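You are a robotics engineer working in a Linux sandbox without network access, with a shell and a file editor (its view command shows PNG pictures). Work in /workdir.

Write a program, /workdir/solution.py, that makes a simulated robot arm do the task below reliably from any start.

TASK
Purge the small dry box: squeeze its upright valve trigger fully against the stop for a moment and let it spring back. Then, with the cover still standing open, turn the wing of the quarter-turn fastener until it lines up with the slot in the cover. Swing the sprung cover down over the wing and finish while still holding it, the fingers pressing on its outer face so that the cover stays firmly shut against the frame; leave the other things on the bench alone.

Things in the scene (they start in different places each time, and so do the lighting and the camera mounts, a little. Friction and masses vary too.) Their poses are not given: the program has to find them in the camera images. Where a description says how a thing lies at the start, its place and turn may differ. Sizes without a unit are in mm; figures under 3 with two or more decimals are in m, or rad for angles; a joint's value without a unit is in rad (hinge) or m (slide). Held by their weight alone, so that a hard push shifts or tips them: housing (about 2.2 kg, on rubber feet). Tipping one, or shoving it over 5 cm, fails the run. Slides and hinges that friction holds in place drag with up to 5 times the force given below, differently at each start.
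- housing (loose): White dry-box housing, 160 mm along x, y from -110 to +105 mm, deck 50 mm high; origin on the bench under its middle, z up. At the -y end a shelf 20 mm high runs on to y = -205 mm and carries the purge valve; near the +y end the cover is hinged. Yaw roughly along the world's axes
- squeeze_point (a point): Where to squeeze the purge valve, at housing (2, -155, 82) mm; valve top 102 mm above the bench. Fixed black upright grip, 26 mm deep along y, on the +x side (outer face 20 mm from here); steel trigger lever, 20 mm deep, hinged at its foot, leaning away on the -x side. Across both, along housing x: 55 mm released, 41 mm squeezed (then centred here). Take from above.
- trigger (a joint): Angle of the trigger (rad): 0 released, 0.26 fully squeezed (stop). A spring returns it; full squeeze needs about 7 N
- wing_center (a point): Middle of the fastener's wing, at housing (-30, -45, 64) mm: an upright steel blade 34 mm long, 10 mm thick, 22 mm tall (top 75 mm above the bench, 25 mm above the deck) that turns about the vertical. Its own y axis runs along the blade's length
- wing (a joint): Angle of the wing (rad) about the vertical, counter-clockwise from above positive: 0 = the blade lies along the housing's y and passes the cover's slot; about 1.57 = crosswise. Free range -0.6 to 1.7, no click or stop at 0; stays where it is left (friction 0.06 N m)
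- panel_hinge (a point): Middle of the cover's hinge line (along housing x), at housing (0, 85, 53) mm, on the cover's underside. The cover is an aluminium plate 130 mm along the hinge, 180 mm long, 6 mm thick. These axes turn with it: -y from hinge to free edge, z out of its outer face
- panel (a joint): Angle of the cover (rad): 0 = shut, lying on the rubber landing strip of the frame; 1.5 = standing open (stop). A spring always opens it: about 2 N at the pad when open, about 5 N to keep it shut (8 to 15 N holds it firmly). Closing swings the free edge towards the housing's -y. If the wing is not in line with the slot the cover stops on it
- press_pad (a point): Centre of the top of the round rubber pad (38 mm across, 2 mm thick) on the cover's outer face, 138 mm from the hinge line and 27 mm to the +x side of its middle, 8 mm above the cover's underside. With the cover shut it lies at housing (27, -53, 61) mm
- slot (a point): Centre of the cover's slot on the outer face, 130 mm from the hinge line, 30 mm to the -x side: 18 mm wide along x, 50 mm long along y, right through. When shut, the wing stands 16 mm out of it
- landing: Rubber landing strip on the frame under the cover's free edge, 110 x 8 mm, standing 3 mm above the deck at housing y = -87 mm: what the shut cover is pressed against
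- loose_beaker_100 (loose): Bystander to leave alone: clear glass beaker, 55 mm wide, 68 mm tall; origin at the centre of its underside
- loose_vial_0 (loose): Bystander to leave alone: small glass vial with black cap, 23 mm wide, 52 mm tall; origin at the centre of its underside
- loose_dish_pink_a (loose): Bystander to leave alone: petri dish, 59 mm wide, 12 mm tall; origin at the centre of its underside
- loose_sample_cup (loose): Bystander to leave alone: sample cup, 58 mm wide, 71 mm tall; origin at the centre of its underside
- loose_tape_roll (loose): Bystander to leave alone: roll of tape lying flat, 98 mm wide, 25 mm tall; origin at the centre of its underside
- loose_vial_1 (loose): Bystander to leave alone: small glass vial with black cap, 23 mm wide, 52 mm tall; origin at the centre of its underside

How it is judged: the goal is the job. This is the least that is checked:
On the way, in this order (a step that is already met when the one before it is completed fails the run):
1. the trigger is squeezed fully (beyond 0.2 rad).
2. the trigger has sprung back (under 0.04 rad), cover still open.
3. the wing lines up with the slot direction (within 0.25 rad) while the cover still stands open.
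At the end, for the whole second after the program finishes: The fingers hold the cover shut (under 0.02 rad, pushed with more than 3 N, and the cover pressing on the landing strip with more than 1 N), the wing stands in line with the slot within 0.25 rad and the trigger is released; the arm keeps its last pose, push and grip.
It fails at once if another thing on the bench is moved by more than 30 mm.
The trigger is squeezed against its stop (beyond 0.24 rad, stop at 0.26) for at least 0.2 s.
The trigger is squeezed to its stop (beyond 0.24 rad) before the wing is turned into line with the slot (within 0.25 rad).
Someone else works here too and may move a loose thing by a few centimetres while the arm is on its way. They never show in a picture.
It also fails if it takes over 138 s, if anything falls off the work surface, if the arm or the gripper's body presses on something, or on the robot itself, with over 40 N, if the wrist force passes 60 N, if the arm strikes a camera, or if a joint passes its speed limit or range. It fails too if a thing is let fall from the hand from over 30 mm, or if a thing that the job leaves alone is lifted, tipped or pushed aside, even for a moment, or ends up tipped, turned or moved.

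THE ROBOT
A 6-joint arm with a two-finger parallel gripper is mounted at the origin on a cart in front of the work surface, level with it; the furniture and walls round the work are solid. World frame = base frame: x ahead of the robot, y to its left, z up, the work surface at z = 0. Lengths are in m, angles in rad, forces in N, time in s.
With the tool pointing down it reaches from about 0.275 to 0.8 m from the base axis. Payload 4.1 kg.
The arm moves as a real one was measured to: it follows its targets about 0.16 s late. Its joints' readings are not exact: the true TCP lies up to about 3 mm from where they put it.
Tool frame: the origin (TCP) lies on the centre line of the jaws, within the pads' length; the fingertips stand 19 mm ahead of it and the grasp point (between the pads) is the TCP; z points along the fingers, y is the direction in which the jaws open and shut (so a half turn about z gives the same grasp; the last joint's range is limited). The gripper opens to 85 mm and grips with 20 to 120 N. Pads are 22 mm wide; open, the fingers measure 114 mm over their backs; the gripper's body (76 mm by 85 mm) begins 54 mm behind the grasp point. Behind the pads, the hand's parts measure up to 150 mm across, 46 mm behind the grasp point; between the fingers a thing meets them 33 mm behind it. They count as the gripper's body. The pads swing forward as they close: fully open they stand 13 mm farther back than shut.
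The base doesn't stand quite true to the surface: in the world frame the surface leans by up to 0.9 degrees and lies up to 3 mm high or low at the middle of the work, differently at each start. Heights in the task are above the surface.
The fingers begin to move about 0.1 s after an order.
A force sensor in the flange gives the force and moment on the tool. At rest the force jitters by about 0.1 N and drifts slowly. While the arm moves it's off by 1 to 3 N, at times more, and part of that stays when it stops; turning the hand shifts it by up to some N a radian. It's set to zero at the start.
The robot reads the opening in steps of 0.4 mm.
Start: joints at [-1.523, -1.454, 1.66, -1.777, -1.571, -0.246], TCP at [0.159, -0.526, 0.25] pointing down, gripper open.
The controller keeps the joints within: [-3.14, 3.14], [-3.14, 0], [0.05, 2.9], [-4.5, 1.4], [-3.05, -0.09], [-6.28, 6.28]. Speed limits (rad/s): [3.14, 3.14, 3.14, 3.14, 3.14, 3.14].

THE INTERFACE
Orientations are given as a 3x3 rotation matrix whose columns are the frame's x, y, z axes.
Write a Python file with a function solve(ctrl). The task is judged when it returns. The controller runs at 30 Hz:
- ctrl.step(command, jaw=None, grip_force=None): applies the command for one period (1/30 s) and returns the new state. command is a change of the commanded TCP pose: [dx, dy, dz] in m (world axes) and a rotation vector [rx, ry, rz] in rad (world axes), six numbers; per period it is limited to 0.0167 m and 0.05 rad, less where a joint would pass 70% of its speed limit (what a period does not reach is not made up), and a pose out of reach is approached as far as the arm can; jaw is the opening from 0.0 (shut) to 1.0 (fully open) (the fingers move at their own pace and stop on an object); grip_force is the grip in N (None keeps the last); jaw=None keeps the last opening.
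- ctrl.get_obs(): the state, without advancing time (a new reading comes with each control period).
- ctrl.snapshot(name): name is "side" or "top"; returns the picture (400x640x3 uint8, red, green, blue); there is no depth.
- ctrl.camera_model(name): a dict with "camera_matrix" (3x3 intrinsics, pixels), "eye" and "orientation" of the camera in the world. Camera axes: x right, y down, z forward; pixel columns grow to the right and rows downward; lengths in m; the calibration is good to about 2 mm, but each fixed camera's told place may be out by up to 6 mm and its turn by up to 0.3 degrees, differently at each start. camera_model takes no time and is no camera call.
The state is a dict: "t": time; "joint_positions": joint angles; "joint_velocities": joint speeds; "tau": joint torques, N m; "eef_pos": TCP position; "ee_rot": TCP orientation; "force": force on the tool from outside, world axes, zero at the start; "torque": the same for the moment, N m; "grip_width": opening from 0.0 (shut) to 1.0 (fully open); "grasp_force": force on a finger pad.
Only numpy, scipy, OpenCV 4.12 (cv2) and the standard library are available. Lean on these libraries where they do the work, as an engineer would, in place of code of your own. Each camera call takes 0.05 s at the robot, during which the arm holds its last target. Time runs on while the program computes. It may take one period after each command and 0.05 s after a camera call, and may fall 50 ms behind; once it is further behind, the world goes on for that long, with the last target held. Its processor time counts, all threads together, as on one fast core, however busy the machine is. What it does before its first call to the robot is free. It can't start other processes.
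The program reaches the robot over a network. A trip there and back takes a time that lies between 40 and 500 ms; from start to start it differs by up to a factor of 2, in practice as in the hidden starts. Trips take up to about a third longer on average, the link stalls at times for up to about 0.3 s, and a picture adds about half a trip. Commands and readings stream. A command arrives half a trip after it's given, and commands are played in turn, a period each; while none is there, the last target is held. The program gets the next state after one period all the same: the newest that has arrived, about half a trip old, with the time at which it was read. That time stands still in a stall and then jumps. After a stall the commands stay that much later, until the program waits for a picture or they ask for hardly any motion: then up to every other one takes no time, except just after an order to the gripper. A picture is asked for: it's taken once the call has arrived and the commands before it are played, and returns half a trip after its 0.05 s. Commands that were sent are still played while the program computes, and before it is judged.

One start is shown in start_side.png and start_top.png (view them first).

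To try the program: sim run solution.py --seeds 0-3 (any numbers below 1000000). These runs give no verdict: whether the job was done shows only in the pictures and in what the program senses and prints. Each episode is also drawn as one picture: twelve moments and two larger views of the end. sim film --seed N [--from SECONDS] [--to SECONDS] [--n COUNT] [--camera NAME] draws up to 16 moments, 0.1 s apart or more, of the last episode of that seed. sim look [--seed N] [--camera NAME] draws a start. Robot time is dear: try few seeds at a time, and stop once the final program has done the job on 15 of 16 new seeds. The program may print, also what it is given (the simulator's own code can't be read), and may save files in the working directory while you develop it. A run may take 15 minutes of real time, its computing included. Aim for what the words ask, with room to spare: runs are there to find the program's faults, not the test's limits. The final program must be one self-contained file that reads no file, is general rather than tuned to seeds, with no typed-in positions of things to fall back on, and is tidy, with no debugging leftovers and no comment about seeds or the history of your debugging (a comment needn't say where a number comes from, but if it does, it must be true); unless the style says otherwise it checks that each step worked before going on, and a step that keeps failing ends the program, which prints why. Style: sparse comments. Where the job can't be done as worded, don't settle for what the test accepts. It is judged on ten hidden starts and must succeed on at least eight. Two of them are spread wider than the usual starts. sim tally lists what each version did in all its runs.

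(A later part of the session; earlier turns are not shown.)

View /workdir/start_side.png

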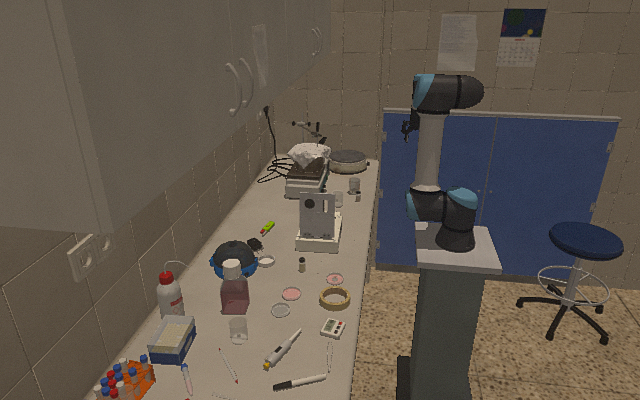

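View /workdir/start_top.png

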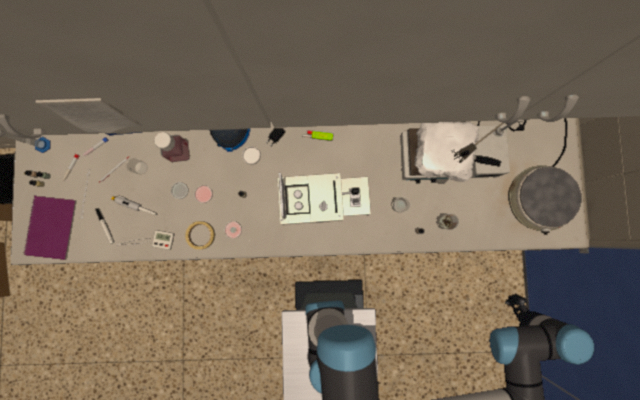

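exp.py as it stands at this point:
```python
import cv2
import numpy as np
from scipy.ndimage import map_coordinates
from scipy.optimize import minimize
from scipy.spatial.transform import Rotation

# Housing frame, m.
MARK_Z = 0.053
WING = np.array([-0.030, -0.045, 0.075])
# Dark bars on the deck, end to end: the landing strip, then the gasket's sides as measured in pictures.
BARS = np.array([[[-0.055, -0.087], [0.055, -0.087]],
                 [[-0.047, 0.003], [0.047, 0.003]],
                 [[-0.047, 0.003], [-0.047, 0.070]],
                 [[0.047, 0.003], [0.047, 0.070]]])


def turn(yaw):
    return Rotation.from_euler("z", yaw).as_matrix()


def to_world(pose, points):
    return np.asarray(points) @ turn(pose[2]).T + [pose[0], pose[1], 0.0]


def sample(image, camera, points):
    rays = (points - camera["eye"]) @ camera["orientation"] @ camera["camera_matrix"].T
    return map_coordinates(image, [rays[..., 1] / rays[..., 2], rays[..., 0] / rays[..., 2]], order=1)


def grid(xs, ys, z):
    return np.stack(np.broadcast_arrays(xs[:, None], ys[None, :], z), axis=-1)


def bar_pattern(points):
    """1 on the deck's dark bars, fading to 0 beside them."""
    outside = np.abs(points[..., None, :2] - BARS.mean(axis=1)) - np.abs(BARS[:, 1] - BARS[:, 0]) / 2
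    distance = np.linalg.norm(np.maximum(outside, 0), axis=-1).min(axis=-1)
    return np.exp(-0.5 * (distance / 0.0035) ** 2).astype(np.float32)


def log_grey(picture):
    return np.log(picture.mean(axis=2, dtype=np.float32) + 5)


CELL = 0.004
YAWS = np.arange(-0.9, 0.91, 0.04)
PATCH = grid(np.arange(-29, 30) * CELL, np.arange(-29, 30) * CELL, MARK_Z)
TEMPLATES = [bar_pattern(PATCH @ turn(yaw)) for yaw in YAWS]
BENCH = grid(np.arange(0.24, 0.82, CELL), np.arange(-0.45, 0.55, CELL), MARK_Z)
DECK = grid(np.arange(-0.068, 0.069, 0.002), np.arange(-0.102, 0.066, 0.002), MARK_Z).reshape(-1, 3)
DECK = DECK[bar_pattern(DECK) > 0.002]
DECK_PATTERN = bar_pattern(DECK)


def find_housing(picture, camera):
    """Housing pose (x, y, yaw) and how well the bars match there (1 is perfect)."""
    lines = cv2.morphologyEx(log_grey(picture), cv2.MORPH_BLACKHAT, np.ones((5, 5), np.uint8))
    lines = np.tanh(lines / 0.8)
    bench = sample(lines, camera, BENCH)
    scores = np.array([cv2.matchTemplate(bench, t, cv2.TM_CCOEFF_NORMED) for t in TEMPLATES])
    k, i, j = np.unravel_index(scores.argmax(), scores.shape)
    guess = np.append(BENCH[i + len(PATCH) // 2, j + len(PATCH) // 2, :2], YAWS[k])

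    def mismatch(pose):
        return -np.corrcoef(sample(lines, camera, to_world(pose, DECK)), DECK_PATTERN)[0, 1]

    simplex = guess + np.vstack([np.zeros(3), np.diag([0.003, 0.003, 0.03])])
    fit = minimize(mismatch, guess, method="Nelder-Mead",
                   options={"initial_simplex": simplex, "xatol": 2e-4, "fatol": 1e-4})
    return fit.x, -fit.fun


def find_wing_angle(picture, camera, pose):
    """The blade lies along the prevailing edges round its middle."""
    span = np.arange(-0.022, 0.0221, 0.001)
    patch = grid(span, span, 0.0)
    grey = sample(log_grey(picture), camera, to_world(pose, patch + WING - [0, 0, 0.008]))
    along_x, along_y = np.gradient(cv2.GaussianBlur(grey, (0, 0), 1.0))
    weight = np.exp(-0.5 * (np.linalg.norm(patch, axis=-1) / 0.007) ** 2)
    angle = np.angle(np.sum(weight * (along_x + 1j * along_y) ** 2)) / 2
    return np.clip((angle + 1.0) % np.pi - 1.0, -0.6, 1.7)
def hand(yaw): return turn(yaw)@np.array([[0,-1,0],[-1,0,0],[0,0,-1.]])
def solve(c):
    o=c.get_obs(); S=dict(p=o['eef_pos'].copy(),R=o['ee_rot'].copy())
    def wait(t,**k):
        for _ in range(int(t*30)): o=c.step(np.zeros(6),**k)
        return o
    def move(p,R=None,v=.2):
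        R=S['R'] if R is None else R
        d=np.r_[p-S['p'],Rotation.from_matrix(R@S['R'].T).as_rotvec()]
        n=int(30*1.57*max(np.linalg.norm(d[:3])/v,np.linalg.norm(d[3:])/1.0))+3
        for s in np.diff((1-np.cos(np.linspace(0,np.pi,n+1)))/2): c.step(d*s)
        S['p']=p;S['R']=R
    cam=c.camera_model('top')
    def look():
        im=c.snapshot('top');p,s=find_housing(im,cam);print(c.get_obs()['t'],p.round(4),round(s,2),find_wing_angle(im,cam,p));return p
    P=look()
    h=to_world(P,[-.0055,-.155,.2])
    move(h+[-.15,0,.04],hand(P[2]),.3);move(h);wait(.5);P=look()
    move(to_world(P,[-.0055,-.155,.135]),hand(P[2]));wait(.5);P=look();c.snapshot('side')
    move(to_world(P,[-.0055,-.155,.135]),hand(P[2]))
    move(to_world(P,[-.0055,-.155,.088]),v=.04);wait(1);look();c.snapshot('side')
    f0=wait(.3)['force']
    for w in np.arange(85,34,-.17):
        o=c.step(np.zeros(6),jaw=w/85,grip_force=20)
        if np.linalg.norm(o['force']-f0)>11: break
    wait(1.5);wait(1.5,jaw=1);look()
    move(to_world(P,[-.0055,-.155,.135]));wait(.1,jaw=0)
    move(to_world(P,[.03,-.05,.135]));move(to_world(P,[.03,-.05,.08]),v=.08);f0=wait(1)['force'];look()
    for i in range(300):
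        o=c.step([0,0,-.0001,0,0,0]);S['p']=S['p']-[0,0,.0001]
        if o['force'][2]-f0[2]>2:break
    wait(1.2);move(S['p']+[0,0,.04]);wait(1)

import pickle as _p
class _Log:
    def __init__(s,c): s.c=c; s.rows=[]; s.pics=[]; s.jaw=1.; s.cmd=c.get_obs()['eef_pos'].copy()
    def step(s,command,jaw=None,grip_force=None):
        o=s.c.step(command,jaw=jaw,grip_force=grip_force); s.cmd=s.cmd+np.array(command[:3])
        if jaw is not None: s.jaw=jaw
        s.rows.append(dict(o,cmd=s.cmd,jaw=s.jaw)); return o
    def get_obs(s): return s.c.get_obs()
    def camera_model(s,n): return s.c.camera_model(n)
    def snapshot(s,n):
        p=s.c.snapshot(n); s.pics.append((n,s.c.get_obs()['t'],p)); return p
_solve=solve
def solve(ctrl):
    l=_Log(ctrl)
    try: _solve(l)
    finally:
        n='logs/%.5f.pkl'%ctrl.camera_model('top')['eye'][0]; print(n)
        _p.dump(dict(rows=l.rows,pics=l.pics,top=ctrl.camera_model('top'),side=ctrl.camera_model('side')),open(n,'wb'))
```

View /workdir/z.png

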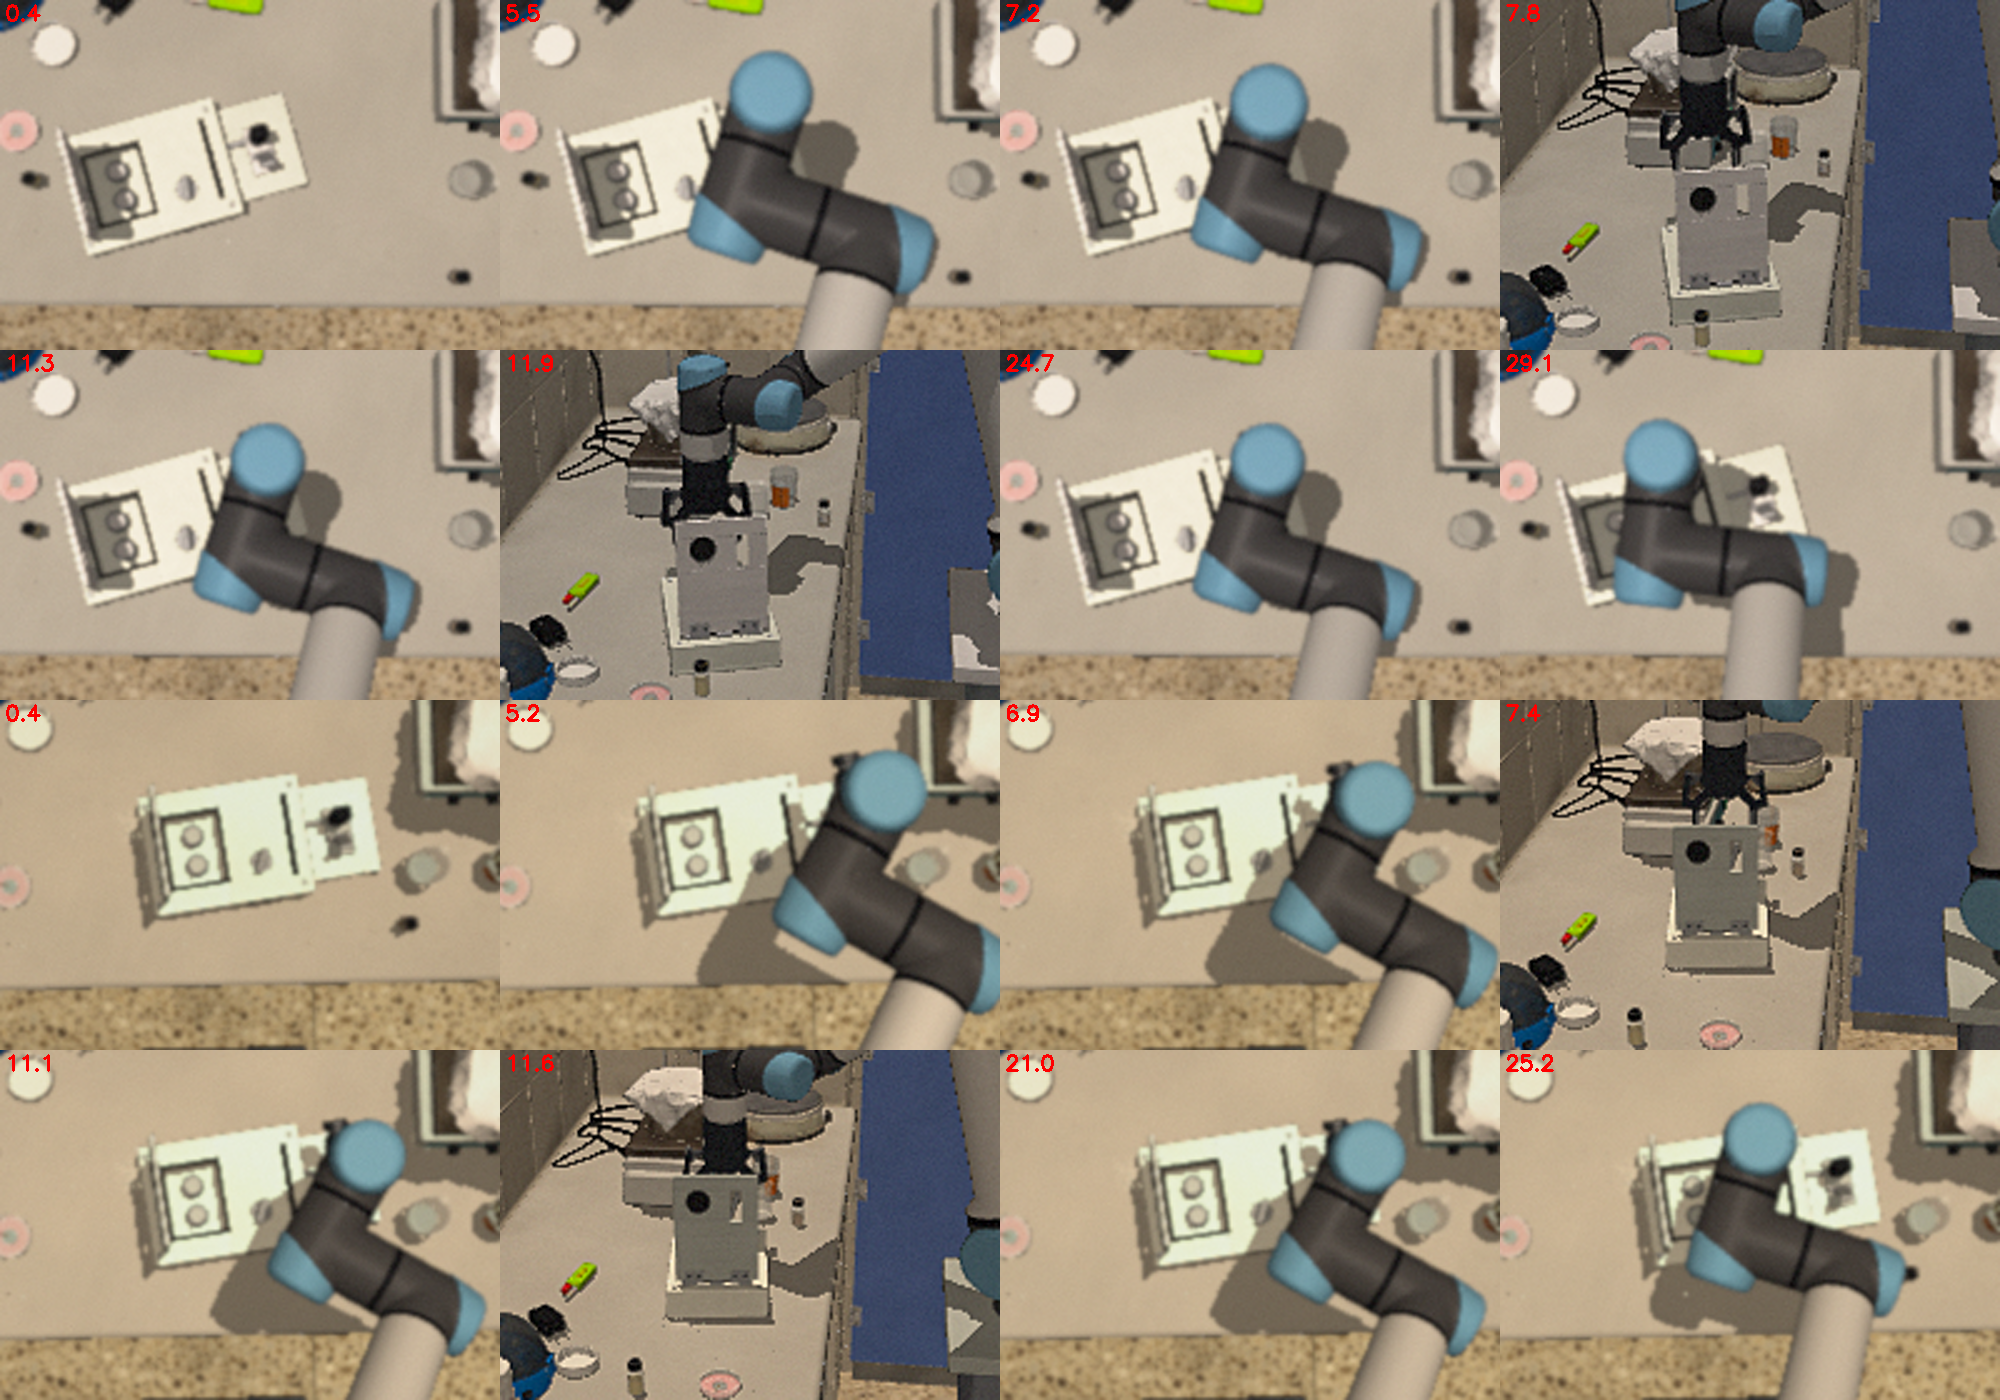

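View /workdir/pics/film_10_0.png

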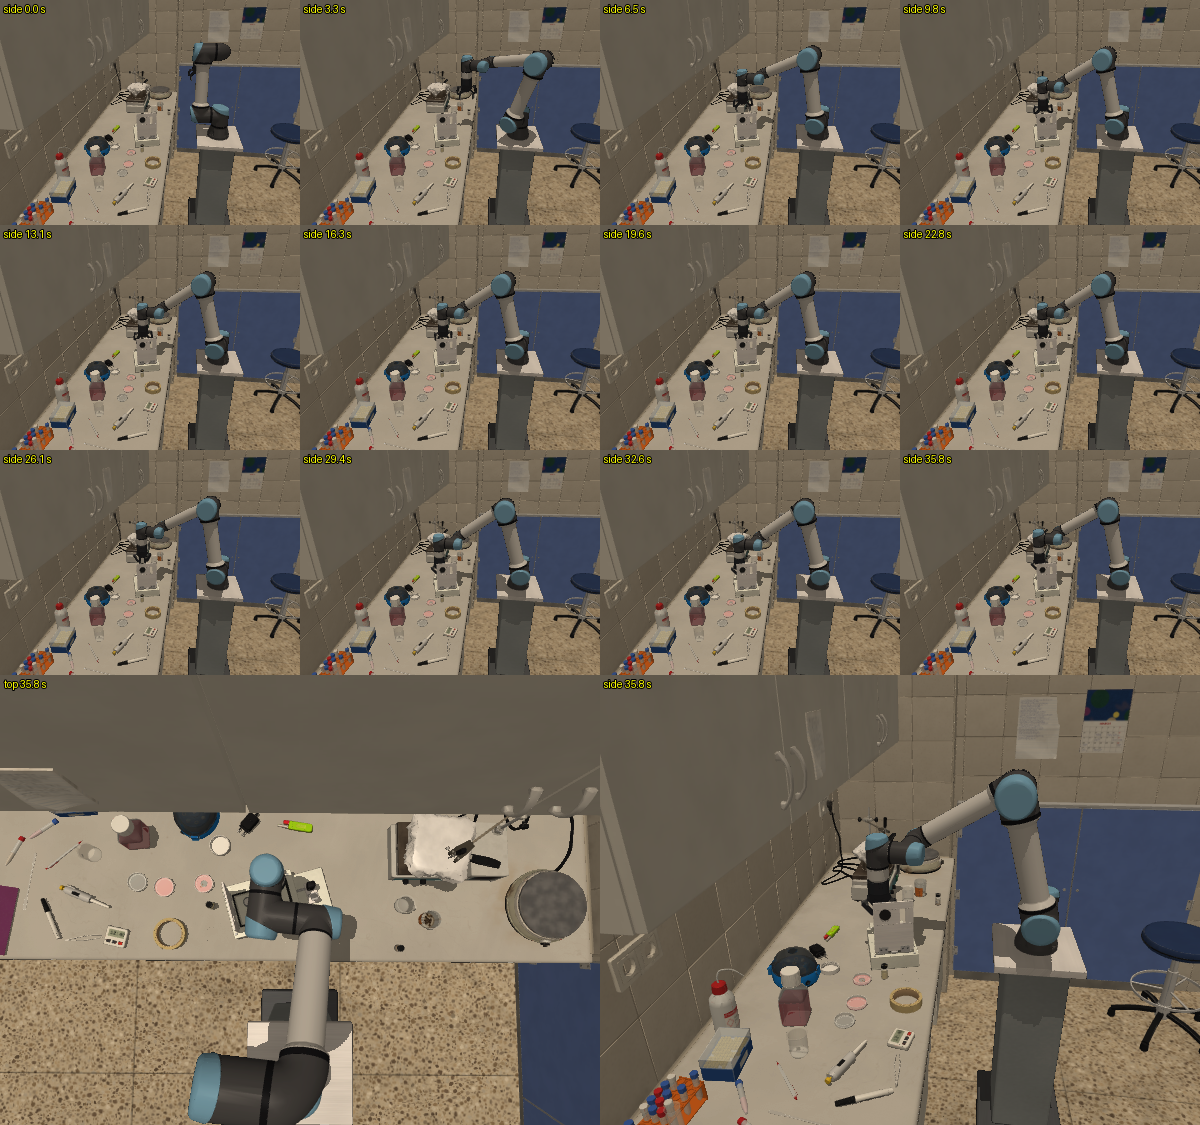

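```bash
cd /workdir; cat > solution.py <<'E'
"""Purge the dry box, line up its fastener and hold its cover shut.

The cameras place the housing to about a centimetre; touching the valve, the deck and the wing
takes out the rest. Units: m, rad, N, s.
"""
from collections import deque

import cv2
import numpy as np
from scipy.ndimage import map_coordinates
from scipy.optimize import minimize
from scipy.spatial.transform import Rotation

# Housing frame.
DECK_Z = 0.050
MARK_Z = 0.053
SQUEEZE_POINT = np.array([0.002, -0.155, 0.085])
GRIP_FACE_X = 0.0225
RELEASED_SPAN = 0.0575  # as the pads feel it, at the lever's tip
SQUEEZED_SPAN = 0.041
WING = np.array([-0.030, -0.045, 0.067])
WING_THICKNESS = 0.010
HINGE = np.array([0.0, 0.085, 0.053])
COVER_OPEN = 1.5
# Dark bars on the deck, end to end: the landing strip, then three sides of the gasket.
BARS = np.array([[[-0.055, -0.087], [0.055, -0.087]],
                 [[-0.047, 0.003], [0.047, 0.003]],
                 [[-0.047, 0.003], [-0.047, 0.070]],
                 [[0.047, 0.003], [0.047, 0.070]]])

# Cover frame.
PAD = np.array([0.027, -0.138, 0.008])
PAD_RADIUS = 0.019

# Robot.
RATE = 30
DELAY = 1.1  # longest wait between an order and the reading that shows it
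MAX_OPENING = 0.085
FINGERTIP = 0.019
FINGER_HALF_WIDTH = 0.011
STIFFNESS = np.array([10e3, 10e3, 17e3])
HAND_DOWN = np.array([[0.0, -1.0, 0.0], [-1.0, 0.0, 0.0], [0.0, 0.0, -1.0]])
VIEW_POSE = np.array([0.34, -0.22, 0.23])  # leaves the bench clear for both cameras
HOVER_Z = 0.145
BUMP_FORCE = 30.0
HOLD_FORCE = 11.5
UP = np.array([0.0, 0.0, 1.0])
TRIES = 3


class StepFailed(Exception):
    pass


def turn(angle, axis="z"):
    return Rotation.from_euler(axis, angle).as_matrix()


def to_world(pose, points):
    return np.asarray(points) @ turn(pose[2]).T + [pose[0], pose[1], 0.0]


def on_cover(angle, points):
    return HINGE + points @ turn(-angle, "x").T


def at_height(point, z):
    return np.array([point[0], point[1], z])


def eased(duration):
    """Shares of a smooth move, one for each period."""
    return np.diff(-np.cos(np.linspace(0, np.pi, int(duration * RATE) + 4))) / 2


# Vision

def grid(xs, ys, z=0.0):
    return np.stack(np.broadcast_arrays(xs[:, None], ys[None, :], z), axis=-1)


def square(half_cells, cell, z=0.0):
    span = np.arange(-half_cells, half_cells + 1) * cell
    return grid(span, span, z)


def log_grey(picture):
    return np.log(picture.mean(axis=2, dtype=np.float32) + 5)


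def sample(image, camera, points):
    rays = (points - camera["eye"]) @ camera["orientation"] @ camera["camera_matrix"].T
    return map_coordinates(image, [rays[..., 1] / rays[..., 2], rays[..., 0] / rays[..., 2]], order=1)


def bar_pattern(points):
    """1 on the deck's dark bars, fading to 0 beside them."""
    outside = np.abs(points[..., None, :2] - BARS.mean(axis=1)) - np.abs(BARS[:, 1] - BARS[:, 0]) / 2
    distance = np.linalg.norm(np.maximum(outside, 0), axis=-1).min(axis=-1)
    return np.exp(-0.5 * (distance / 0.0035) ** 2).astype(np.float32)


CELL = 0.004
HALF_TEMPLATE = 29
YAWS = np.arange(-0.9, 0.91, 0.04)
TEMPLATES = [bar_pattern(square(HALF_TEMPLATE, CELL) @ turn(yaw)) for yaw in YAWS]
BENCH = grid(np.arange(0.24, 0.82, CELL), np.arange(-0.45, 0.55, CELL), MARK_Z)


def find_housing(grey, camera):
    """Pose (x, y, yaw) of the housing in the top picture."""
    lines = np.tanh(cv2.morphologyEx(grey, cv2.MORPH_BLACKHAT, np.ones((5, 5), np.uint8)) / 0.8)
    bench = sample(lines, camera, BENCH)
    scores = np.array([cv2.matchTemplate(bench, t, cv2.TM_CCOEFF_NORMED) for t in TEMPLATES])
    k, i, j = np.unravel_index(scores.argmax(), scores.shape)
    guess = np.append(BENCH[i + HALF_TEMPLATE, j + HALF_TEMPLATE, :2], YAWS[k])

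    points = grid(np.arange(-0.068, 0.069, 0.002), np.arange(-0.102, 0.066, 0.002), MARK_Z)
    points = points[bar_pattern(points) > 0.002]
    pattern = bar_pattern(points)

    def mismatch(pose):
        return 1 - np.corrcoef(sample(lines, camera, to_world(pose, points)), pattern)[0, 1]

    simplex = guess + np.vstack([np.zeros(3), np.diag([0.003, 0.003, 0.03])])
    fit = minimize(mismatch, guess, method="Nelder-Mead",
                   options={"initial_simplex": simplex, "xatol": 2e-4, "fatol": 1e-4})
    if not fit.fun < 0.4:
        raise StepFailed("the housing is not recognised in the top picture")
    return fit.x


def find_wing_angle(grey, camera, pose):
    """The blade lies along the prevailing edges round its middle."""
    patch = square(22, 0.001)
    shades = sample(grey, camera, to_world(pose, patch + WING))
    along_x, along_y = np.gradient(cv2.GaussianBlur(shades, (0, 0), 1.0))
    weight = np.exp(-0.5 * (np.linalg.norm(patch, axis=-1) / 0.007) ** 2)
    angle = np.angle(np.sum(weight * (along_x + 1j * along_y) ** 2)) / 2
    return np.clip((angle + 1.0) % np.pi - 1.0, -0.6, 1.7)


def find_pad(grey, camera, pose):
    """Where the side picture shows the black pad, in the open cover's plane, from its expected place."""
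    half = 26
    patch = square(half + 24, 0.001)
    shades = sample(grey, camera, to_world(pose, on_cover(COVER_OPEN, patch + PAD)))
    radius = np.linalg.norm(square(half, 0.001), axis=-1)
    disc = np.tanh((radius - PAD_RADIUS) / 0.003).astype(np.float32)
    _, _, _, (j, i) = cv2.minMaxLoc(cv2.matchTemplate(shades, disc, cv2.TM_CCOEFF_NORMED))
    return patch[i + half, j + half]


class Housing:
    """The pose the top camera gives, plus an offset that takes it to the arm's own readings."""

    def __init__(self, ctrl):
        self.ctrl = ctrl
        self.top, self.side = ctrl.camera_model("top"), ctrl.camera_model("side")
        self.pose = self.offset = self.pad = self.wing_angle = None

    @property
    def yaw(self):
        return self.pose[2]

    def world(self, point):
        return to_world(self.pose, point) + self.offset

    def correct(self, shift):
        self.offset = self.offset + turn(self.yaw) @ shift

    def locate(self):
        # Side first, so that a move between the two pictures is still noticed later.
        side = log_grey(self.ctrl.snapshot("side"))
        top = log_grey(self.ctrl.snapshot("top"))
        self.pose = find_housing(top, self.top)
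        self.wing_angle = find_wing_angle(top, self.top, self.pose)
        self.pad = find_pad(side, self.side, self.pose)
        if self.offset is None:
            # Across the side camera's line of sight, the two cameras count equally.
            across = np.cross(to_world(self.pose, HINGE) - self.side["eye"], UP)
            across /= np.linalg.norm(across)
            self.offset = across * (across @ turn(self.yaw)[:, 0]) * self.pad[0] / 2

    def has_moved(self):
        pad = find_pad(log_grey(self.ctrl.snapshot("side")), self.side, self.pose)
        return np.linalg.norm(pad - self.pad) > 0.0025


# Motion

class Arm:
    """Keeps the hand pointing down. At yaw 0 the jaws close along the world's x."""

    def __init__(self, ctrl):
        self.ctrl = ctrl
        self.state = ctrl.get_obs()
        self.target = np.array(self.state["eef_pos"])
        self.yaw = Rotation.from_matrix(self.state["ee_rot"] @ HAND_DOWN.T).as_rotvec()[2]
        self.opening = MAX_OPENING
        self.readings = deque([self.state["force"]], maxlen=8)
        self.zero = np.zeros(3)

    @property
    def force(self):
        return self.state["force"] - self.zero

    @property
    def steady_force(self):
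        return np.mean(self.readings, axis=0) - self.zero

    @property
    def width(self):
        return self.state["grip_width"] * MAX_OPENING

    def step(self, shift=(0.0, 0.0, 0.0), spin=0.0, give=False, **gripper):
        """One period. With give, the hand drifts sideways with the force on it."""
        shift = np.array(shift)
        if give:
            shift[:2] += 0.5 / RATE * (self.force / STIFFNESS)[:2]
        self.state = self.ctrl.step(np.append(shift, [0.0, 0.0, spin]), **gripper)
        self.target = self.target + shift
        self.yaw += spin
        self.readings.append(self.state["force"])

    def wait(self, duration, give=False):
        for _ in range(round(duration * RATE)):
            self.step(give=give)

    def settle(self):
        for _ in range(round(2 * DELAY * RATE)):
            self.step()
            if (np.linalg.norm(self.target - self.state["eef_pos"]) < 3e-4
                    and np.abs(self.state["joint_velocities"]).max() < 0.02):
                return

    def tare(self):
        self.wait(self.readings.maxlen / RATE)
        self.zero = np.mean(self.readings, axis=0)

    def check_bump(self):
        if np.linalg.norm(self.force) > BUMP_FORCE:
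            raise StepFailed("the hand ran into something")

    def move(self, goal, yaw=None, speed=0.2, spin_rate=0.8, give=False, guard=True):
        shift = goal - self.target
        spin = 0.0 if yaw is None else yaw - self.yaw
        for share in eased(max(np.linalg.norm(shift) / speed, abs(spin) / spin_rate)):
            self.step(shift * share, spin * share, give)
            if guard:
                self.check_bump()

    def lift(self, z):
        self.move(at_height(self.target, max(z, self.target[2])), speed=0.1, guard=False)

    def creep(self, goal, lead, force):
        """Go towards goal until it resists with force; True if it did.

        The target stays within lead of the last reading, which bounds the push however late that is.
        """
        direction = (goal - self.target) / np.linalg.norm(goal - self.target)
        for _ in range(20 * RATE):
            if -self.force @ direction > force:
                return True
            left = (goal - self.target) @ direction
            if left < 1e-6:
                return False
            room = lead - (self.target - self.state["eef_pos"]) @ direction
            self.step(direction * np.clip(min(room, left), 0.0, lead / 12))
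        raise StepFailed("the arm does not advance")

    def set_jaws(self, opening, grip=None):
        self.opening = np.clip(opening, 0.0, MAX_OPENING)
        self.step(jaw=self.opening / MAX_OPENING, grip_force=grip)

    def open_to(self, opening):
        self.set_jaws(opening, 20.0)
        for _ in range(round(2 * DELAY * RATE)):
            if abs(self.width - self.opening) < 0.002:
                return
            self.step()

    def clamp(self, thickness, grip):
        while self.opening > thickness - 0.006:
            self.set_jaws(self.opening - 0.03 / RATE, grip)
        self.wait(DELAY + 0.3, give=True)

    def feel(self, narrowest, speed):
        """Close until one finger touches, then let go. Gives that finger's signed place along the jaws."""
        axis = turn(self.yaw)[:, 0]
        self.tare()
        while self.opening > narrowest:
            self.set_jaws(self.opening - speed / RATE, 20.0)
            push = self.force @ axis
            if abs(push) > 1.5 or self.state["grasp_force"] > 0.8:
                place = np.copysign(self.width / 2, push)
                self.set_jaws(self.width + 0.008)
                return place
        raise StepFailed("the fingers closed on nothing")


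# The job

def fingertips_on_pad(angle):
    """TCP in the housing frame that keeps the fingertips' leading edge on one spot of the pad."""
    edge = on_cover(angle, PAD - [0.0, FINGER_HALF_WIDTH, 0.0])
    return edge + [0.0, FINGER_HALF_WIDTH, FINGERTIP]


class Job:
    def __init__(self, ctrl):
        self.arm = Arm(ctrl)
        self.box = Housing(ctrl)

    def look(self):
        self.arm.move(VIEW_POSE, 0.0, speed=0.22)
        self.arm.settle()
        self.box.locate()

    def hover(self, point, height=HOVER_Z, on_wing=False):
        """Stand over a point of the housing, finding the housing again if it has been moved."""
        arm, box = self.arm, self.box
        for _ in range(TRIES):
            yaw = box.yaw + (box.wing_angle if on_wing else 0.0)
            arm.move(box.world(at_height(point, height)), yaw, speed=0.15)
            arm.settle()
            if not box.has_moved():
                return
            print("The housing has moved; looking again.")
            self.look()
        raise StepFailed("the housing keeps moving")

    def lower(self, point):
        self.arm.move(self.box.world(point), speed=0.04)
        self.arm.settle()
        if self.box.has_moved():
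            raise StepFailed("the housing moved as the hand came down")

    def squeeze_trigger(self):
        arm, box = self.arm, self.box
        trigger_x = GRIP_FACE_X - RELEASED_SPAN
        astride = np.array([(GRIP_FACE_X + trigger_x) / 2, *SQUEEZE_POINT[1:]])
        arm.open_to(MAX_OPENING)
        self.hover(astride)
        try:
            self.lower(astride)
            place = arm.feel(RELEASED_SPAN - 0.012, speed=0.0045)
            box.correct([place - np.copysign(RELEASED_SPAN / 2, place), 0.0, 0.0])
            arm.open_to(MAX_OPENING)
            arm.move(box.world(SQUEEZE_POINT), speed=0.02)
            arm.clamp(SQUEEZED_SPAN, grip=30.0)
            arm.wait(0.5)
            if abs(arm.width - SQUEEZED_SPAN) > 0.0012 or arm.state["grasp_force"] < 15.0:
                raise StepFailed(f"the trigger is not at its stop ({arm.width * 1e3:.1f} mm across)")
            arm.open_to(MAX_OPENING)
            arm.wait(0.3)
            short = arm.feel(RELEASED_SPAN, speed=0.012) + SQUEEZE_POINT[0] - trigger_x
            if short > 0.0025:
                raise StepFailed(f"the trigger stays {short * 1e3:.1f} mm short of released")
        finally:
            arm.open_to(MAX_OPENING)
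            arm.lift(HOVER_Z)

    def touch_deck(self):
        arm, box = self.arm, self.box
        spot = at_height(on_cover(0.0, PAD), DECK_Z + FINGERTIP)
        arm.set_jaws(0.0, 20.0)
        self.hover(spot)
        try:
            arm.move(box.world(spot + 0.010 * UP), speed=0.05)
            arm.settle()
            arm.tare()
            if not arm.creep(box.world(spot - 0.012 * UP), lead=0.0013, force=2.5):
                raise StepFailed("the fingertips found no deck")
            box.correct(UP * (arm.state["eef_pos"] - box.world(spot))[2])
        finally:
            arm.lift(HOVER_Z - 0.025)

    def turn_wing(self):
        arm, box = self.arm, self.box
        straddle = 0.046
        grasp = at_height(WING, MARK_Z + 0.004 + FINGERTIP)
        arm.set_jaws(straddle, 20.0)
        self.hover(grasp, HOVER_Z - 0.015, on_wing=True)
        try:
            self.lower(grasp)
            place = arm.feel(WING_THICKNESS - 0.007, speed=0.0045)
            error = place - np.copysign(WING_THICKNESS / 2, place)
            # The valve has already given x, so the error is put down mostly to y.
            across = turn(box.wing_angle)[:, 0]
            doubt = np.array([1.0, 25.0, 0.0]) * across
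            box.correct(error * doubt / (doubt @ across))
            arm.open_to(arm.opening + 0.006)
            arm.move(box.world(grasp), speed=0.02)
            arm.clamp(WING_THICKNESS, grip=50.0)
            arm.move(arm.target, box.yaw, spin_rate=0.35, give=True)
            arm.wait(DELAY, give=True)
            # Pads lying flat on the blade mean that it has turned with the hand.
            if abs(arm.width - WING_THICKNESS) > 0.002 or arm.state["grasp_force"] < 15.0:
                raise StepFailed(f"the wing is not held flat ({arm.width * 1e3:.1f} mm across)")
        finally:
            arm.open_to(straddle)
            arm.lift(HOVER_Z)

    def swing(self, start, end, guard=True):
        angle = start
        for share in eased(abs(end - start) / 0.3):
            angle += (end - start) * share
            self.arm.step(self.box.world(fingertips_on_pad(angle)) - self.arm.target)
            if guard:
                self.arm.check_bump()

    def press_shut(self):
        arm, box = self.arm, self.box
        over_wing, past_wing, nearly_shut = 0.21, 0.13, 0.02
        self.swing(COVER_OPEN + 0.05, over_wing)
        arm.settle()
        if arm.steady_force[2] < 1.5:
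            raise StepFailed("the cover is not under the fingers")
        if arm.creep(box.world(fingertips_on_pad(past_wing)), lead=0.0025, force=HOLD_FORCE):
            raise StepFailed("the cover stops on the wing")
        self.swing(past_wing, nearly_shut)
        shut = box.world(fingertips_on_pad(0.0))
        if not arm.creep(shut - 0.004 * UP, lead=0.0013, force=8.0):
            raise StepFailed("the cover meets no landing strip")
        for _ in range(10):
            arm.wait(DELAY + 0.2)
            excess = arm.steady_force - HOLD_FORCE * UP
            if abs(excess[2]) < 1.2 and np.linalg.norm(excess[:2]) < 4.0:
                break
            arm.move(arm.target + excess / STIFFNESS, speed=0.005)
        push, gap = arm.steady_force[2], arm.state["eef_pos"][2] - shut[2]
        if gap > 0.002 or not 8.0 < push < 15.0:
            raise StepFailed(f"the cover is held {gap * 1e3:.1f} mm open with {push:.1f} N")
        print(f"The cover is held shut with {push:.1f} N.")

    def shut_cover(self):
        arm, box = self.arm, self.box
        start = fingertips_on_pad(COVER_OPEN + 0.05)
        # Round the cover's side, as the wall cabinet leaves the wrist little room above it.
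        beside, height = -0.11, start[2]
        route = [[beside, WING[1], height], [beside, 0.125, height], [start[0], 0.125, height], start]
        wing_yaw = arm.yaw
        arm.set_jaws(0.0, 20.0)
        self.hover(route[0], height)
        if abs(box.yaw - wing_yaw) > 0.12:
            raise StepFailed("the housing has turned since the wing was set")
        for point in route[1:]:
            arm.move(box.world(point), speed=0.12)
        arm.settle()
        arm.tare()
        try:
            self.press_shut()
        except StepFailed:
            lever = turn(-box.yaw) @ (arm.target - box.world(HINGE + [0.0, FINGER_HALF_WIDTH, FINGERTIP]))
            angle = np.arctan2(lever[2], -lever[1])
            arm.move(box.world(fingertips_on_pad(angle)), speed=0.05, guard=False)
            self.swing(angle, COVER_OPEN + 0.05, guard=False)
            for point in reversed(route):
                arm.move(box.world(point), speed=0.12, guard=False)
            raise

    def attempt(self, *steps):
        """Do the steps in order; after a failure, look afresh and start them over."""
        for tried in range(TRIES):
            try:
                if tried or self.box.pose is None:
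                    self.look()
                for step in steps:
                    step()
                return True
            except StepFailed as failure:
                print(f"Try {tried + 1} of {TRIES} failed: {failure}.")
        return False


def solve(ctrl):
    job = Job(ctrl)
    done = (job.attempt(job.squeeze_trigger)
            and job.attempt(job.touch_deck)
            and job.attempt(job.turn_wing, job.shut_cover))
    print("Done." if done else "Giving up.")
E
cat > dbg.py <<'E'

def _wrap(cls,name,show):
    f=getattr(cls,name)
    def g(self,*a,**k):
        r=f(self,*a,**k); print('%.1f'%self.ctrl.get_obs()['t'],name,show(self,a,r)); return r
    setattr(cls,name,g)
np.set_printoptions(suppress=True,precision=2)
_wrap(Housing,'locate',lambda s,a,r:(s.pose*1e3,round(s.wing_angle,2),s.pad*1e3,s.offset*1e3))
_wrap(Housing,'correct',lambda s,a,r:(np.array(a[0])*1e3,s.offset*1e3))
_wrap(Arm,'feel',lambda s,a,r:round(r*1e3,1))
_wrap(Arm,'clamp',lambda s,a,r:(round(s.width*1e3,1),s.force,round(s.state['grasp_force'])))
_wrap(Arm,'creep',lambda s,a,r:(r,s.force,(s.state['eef_pos']-a[0])*1e3))
E
cat solution.py dbg.py logw.py > exp.py; sim run exp.py --seeds 0-1
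```

```text
seed 0: ran (81.86 s, 0.11 s of it while the program computed)
  peaks (forces smoothed over 0.04 s; joint_speed as a share of its limit): {'wrist_N': 19.17, 'joint_speed': 0.38}
  printed:
    3.3 locate (array([510.02, 116.18, 277.78]), np.float64(1.43), array([-5.,  5.,  0.]), array([-2.45, -0.44,  0.  ]))
    15.9 feel -29.6
    15.9 correct (array([-0.81,  0.  ,  0.  ]), array([-3.23, -0.66,  0.  ]))
    20.2 clamp (39.8, array([ 0.04, -0.7 ,  4.65]), 30)
    23.7 feel -36.5
    32.3 creep (True, array([-1.44, -0.14,  3.43]), array([ 0.03, -0.  , 17.28]))
    32.3 correct (array([0.  , 0.  , 5.28]), array([-3.23, -0.66,  5.28]))
    46.7 feel 6.3
    46.7 correct (array([0.01, 1.32, 0.  ]), array([-3.58,  0.61,  5.28]))
    49.7 clamp (8.7, array([-0.65,  0.08,  2.22]), 49)
    72.8 creep (False, array([ 4.89, -0.5 ,  4.54]), array([0.57, 0.31, 2.42]))
    77.5 creep (True, array([ 2.78, -0.25,  8.05]), array([ 0.73, -0.06,  3.82]))
    The cover is held shut with 11.6 N.
    Done.
    logs/0.39307.pkl
seed 1: ran (82.46 s, 0.07 s of it while the program computed)
  peaks (forces smoothed over 0.04 s; joint_speed as a share of its limit): {'wrist_N': 22.65, 'joint_speed': 0.38}
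  printed:
    3.4 locate (array([517.33,  -1.71, 143.95]), np.float64(1.13), array([ 4., -5.,  0.]), array([ 1.98,  0.31, -0.  ]))
    15.2 feel 30.2
    15.2 correct (array([1.4, 0. , 0. ]), array([3.36, 0.51, 0.  ]))
    19.6 clamp (39.8, array([ 1.11, -0.41,  4.88]), 30)
    22.9 feel -36.7
    32.8 creep (True, array([-2.13,  0.72,  3.38]), array([ 0.02,  0.  , 13.2 ]))
    32.8 correct (array([0. , 0. , 1.2]), array([3.36, 0.51, 1.2 ]))
    44.8 feel -11.6
    44.8 correct (array([-0.14, -7.26, -0.  ]), array([ 4.27, -6.69,  1.2 ]))
    48.5 clamp (8.7, array([-1.29, -0.38,  2.44]), 50)
    70.4 creep (False, array([-2.64, -2.88,  5.27]), array([-0.03,  0.02,  1.96]))
    73.6 creep (True, array([-4.42, -2.86,  8.7 ]), array([ 0.01, -0.35,  3.89]))
    The cover is held shut with 12.0 N.
    Done.
    logs/0.41033.pkl
seed 0 drawn, picture: /workdir/pics/film_12_0.png
seed 1 drawn, picture: /workdir/pics/film_12_1.png
2 run
```

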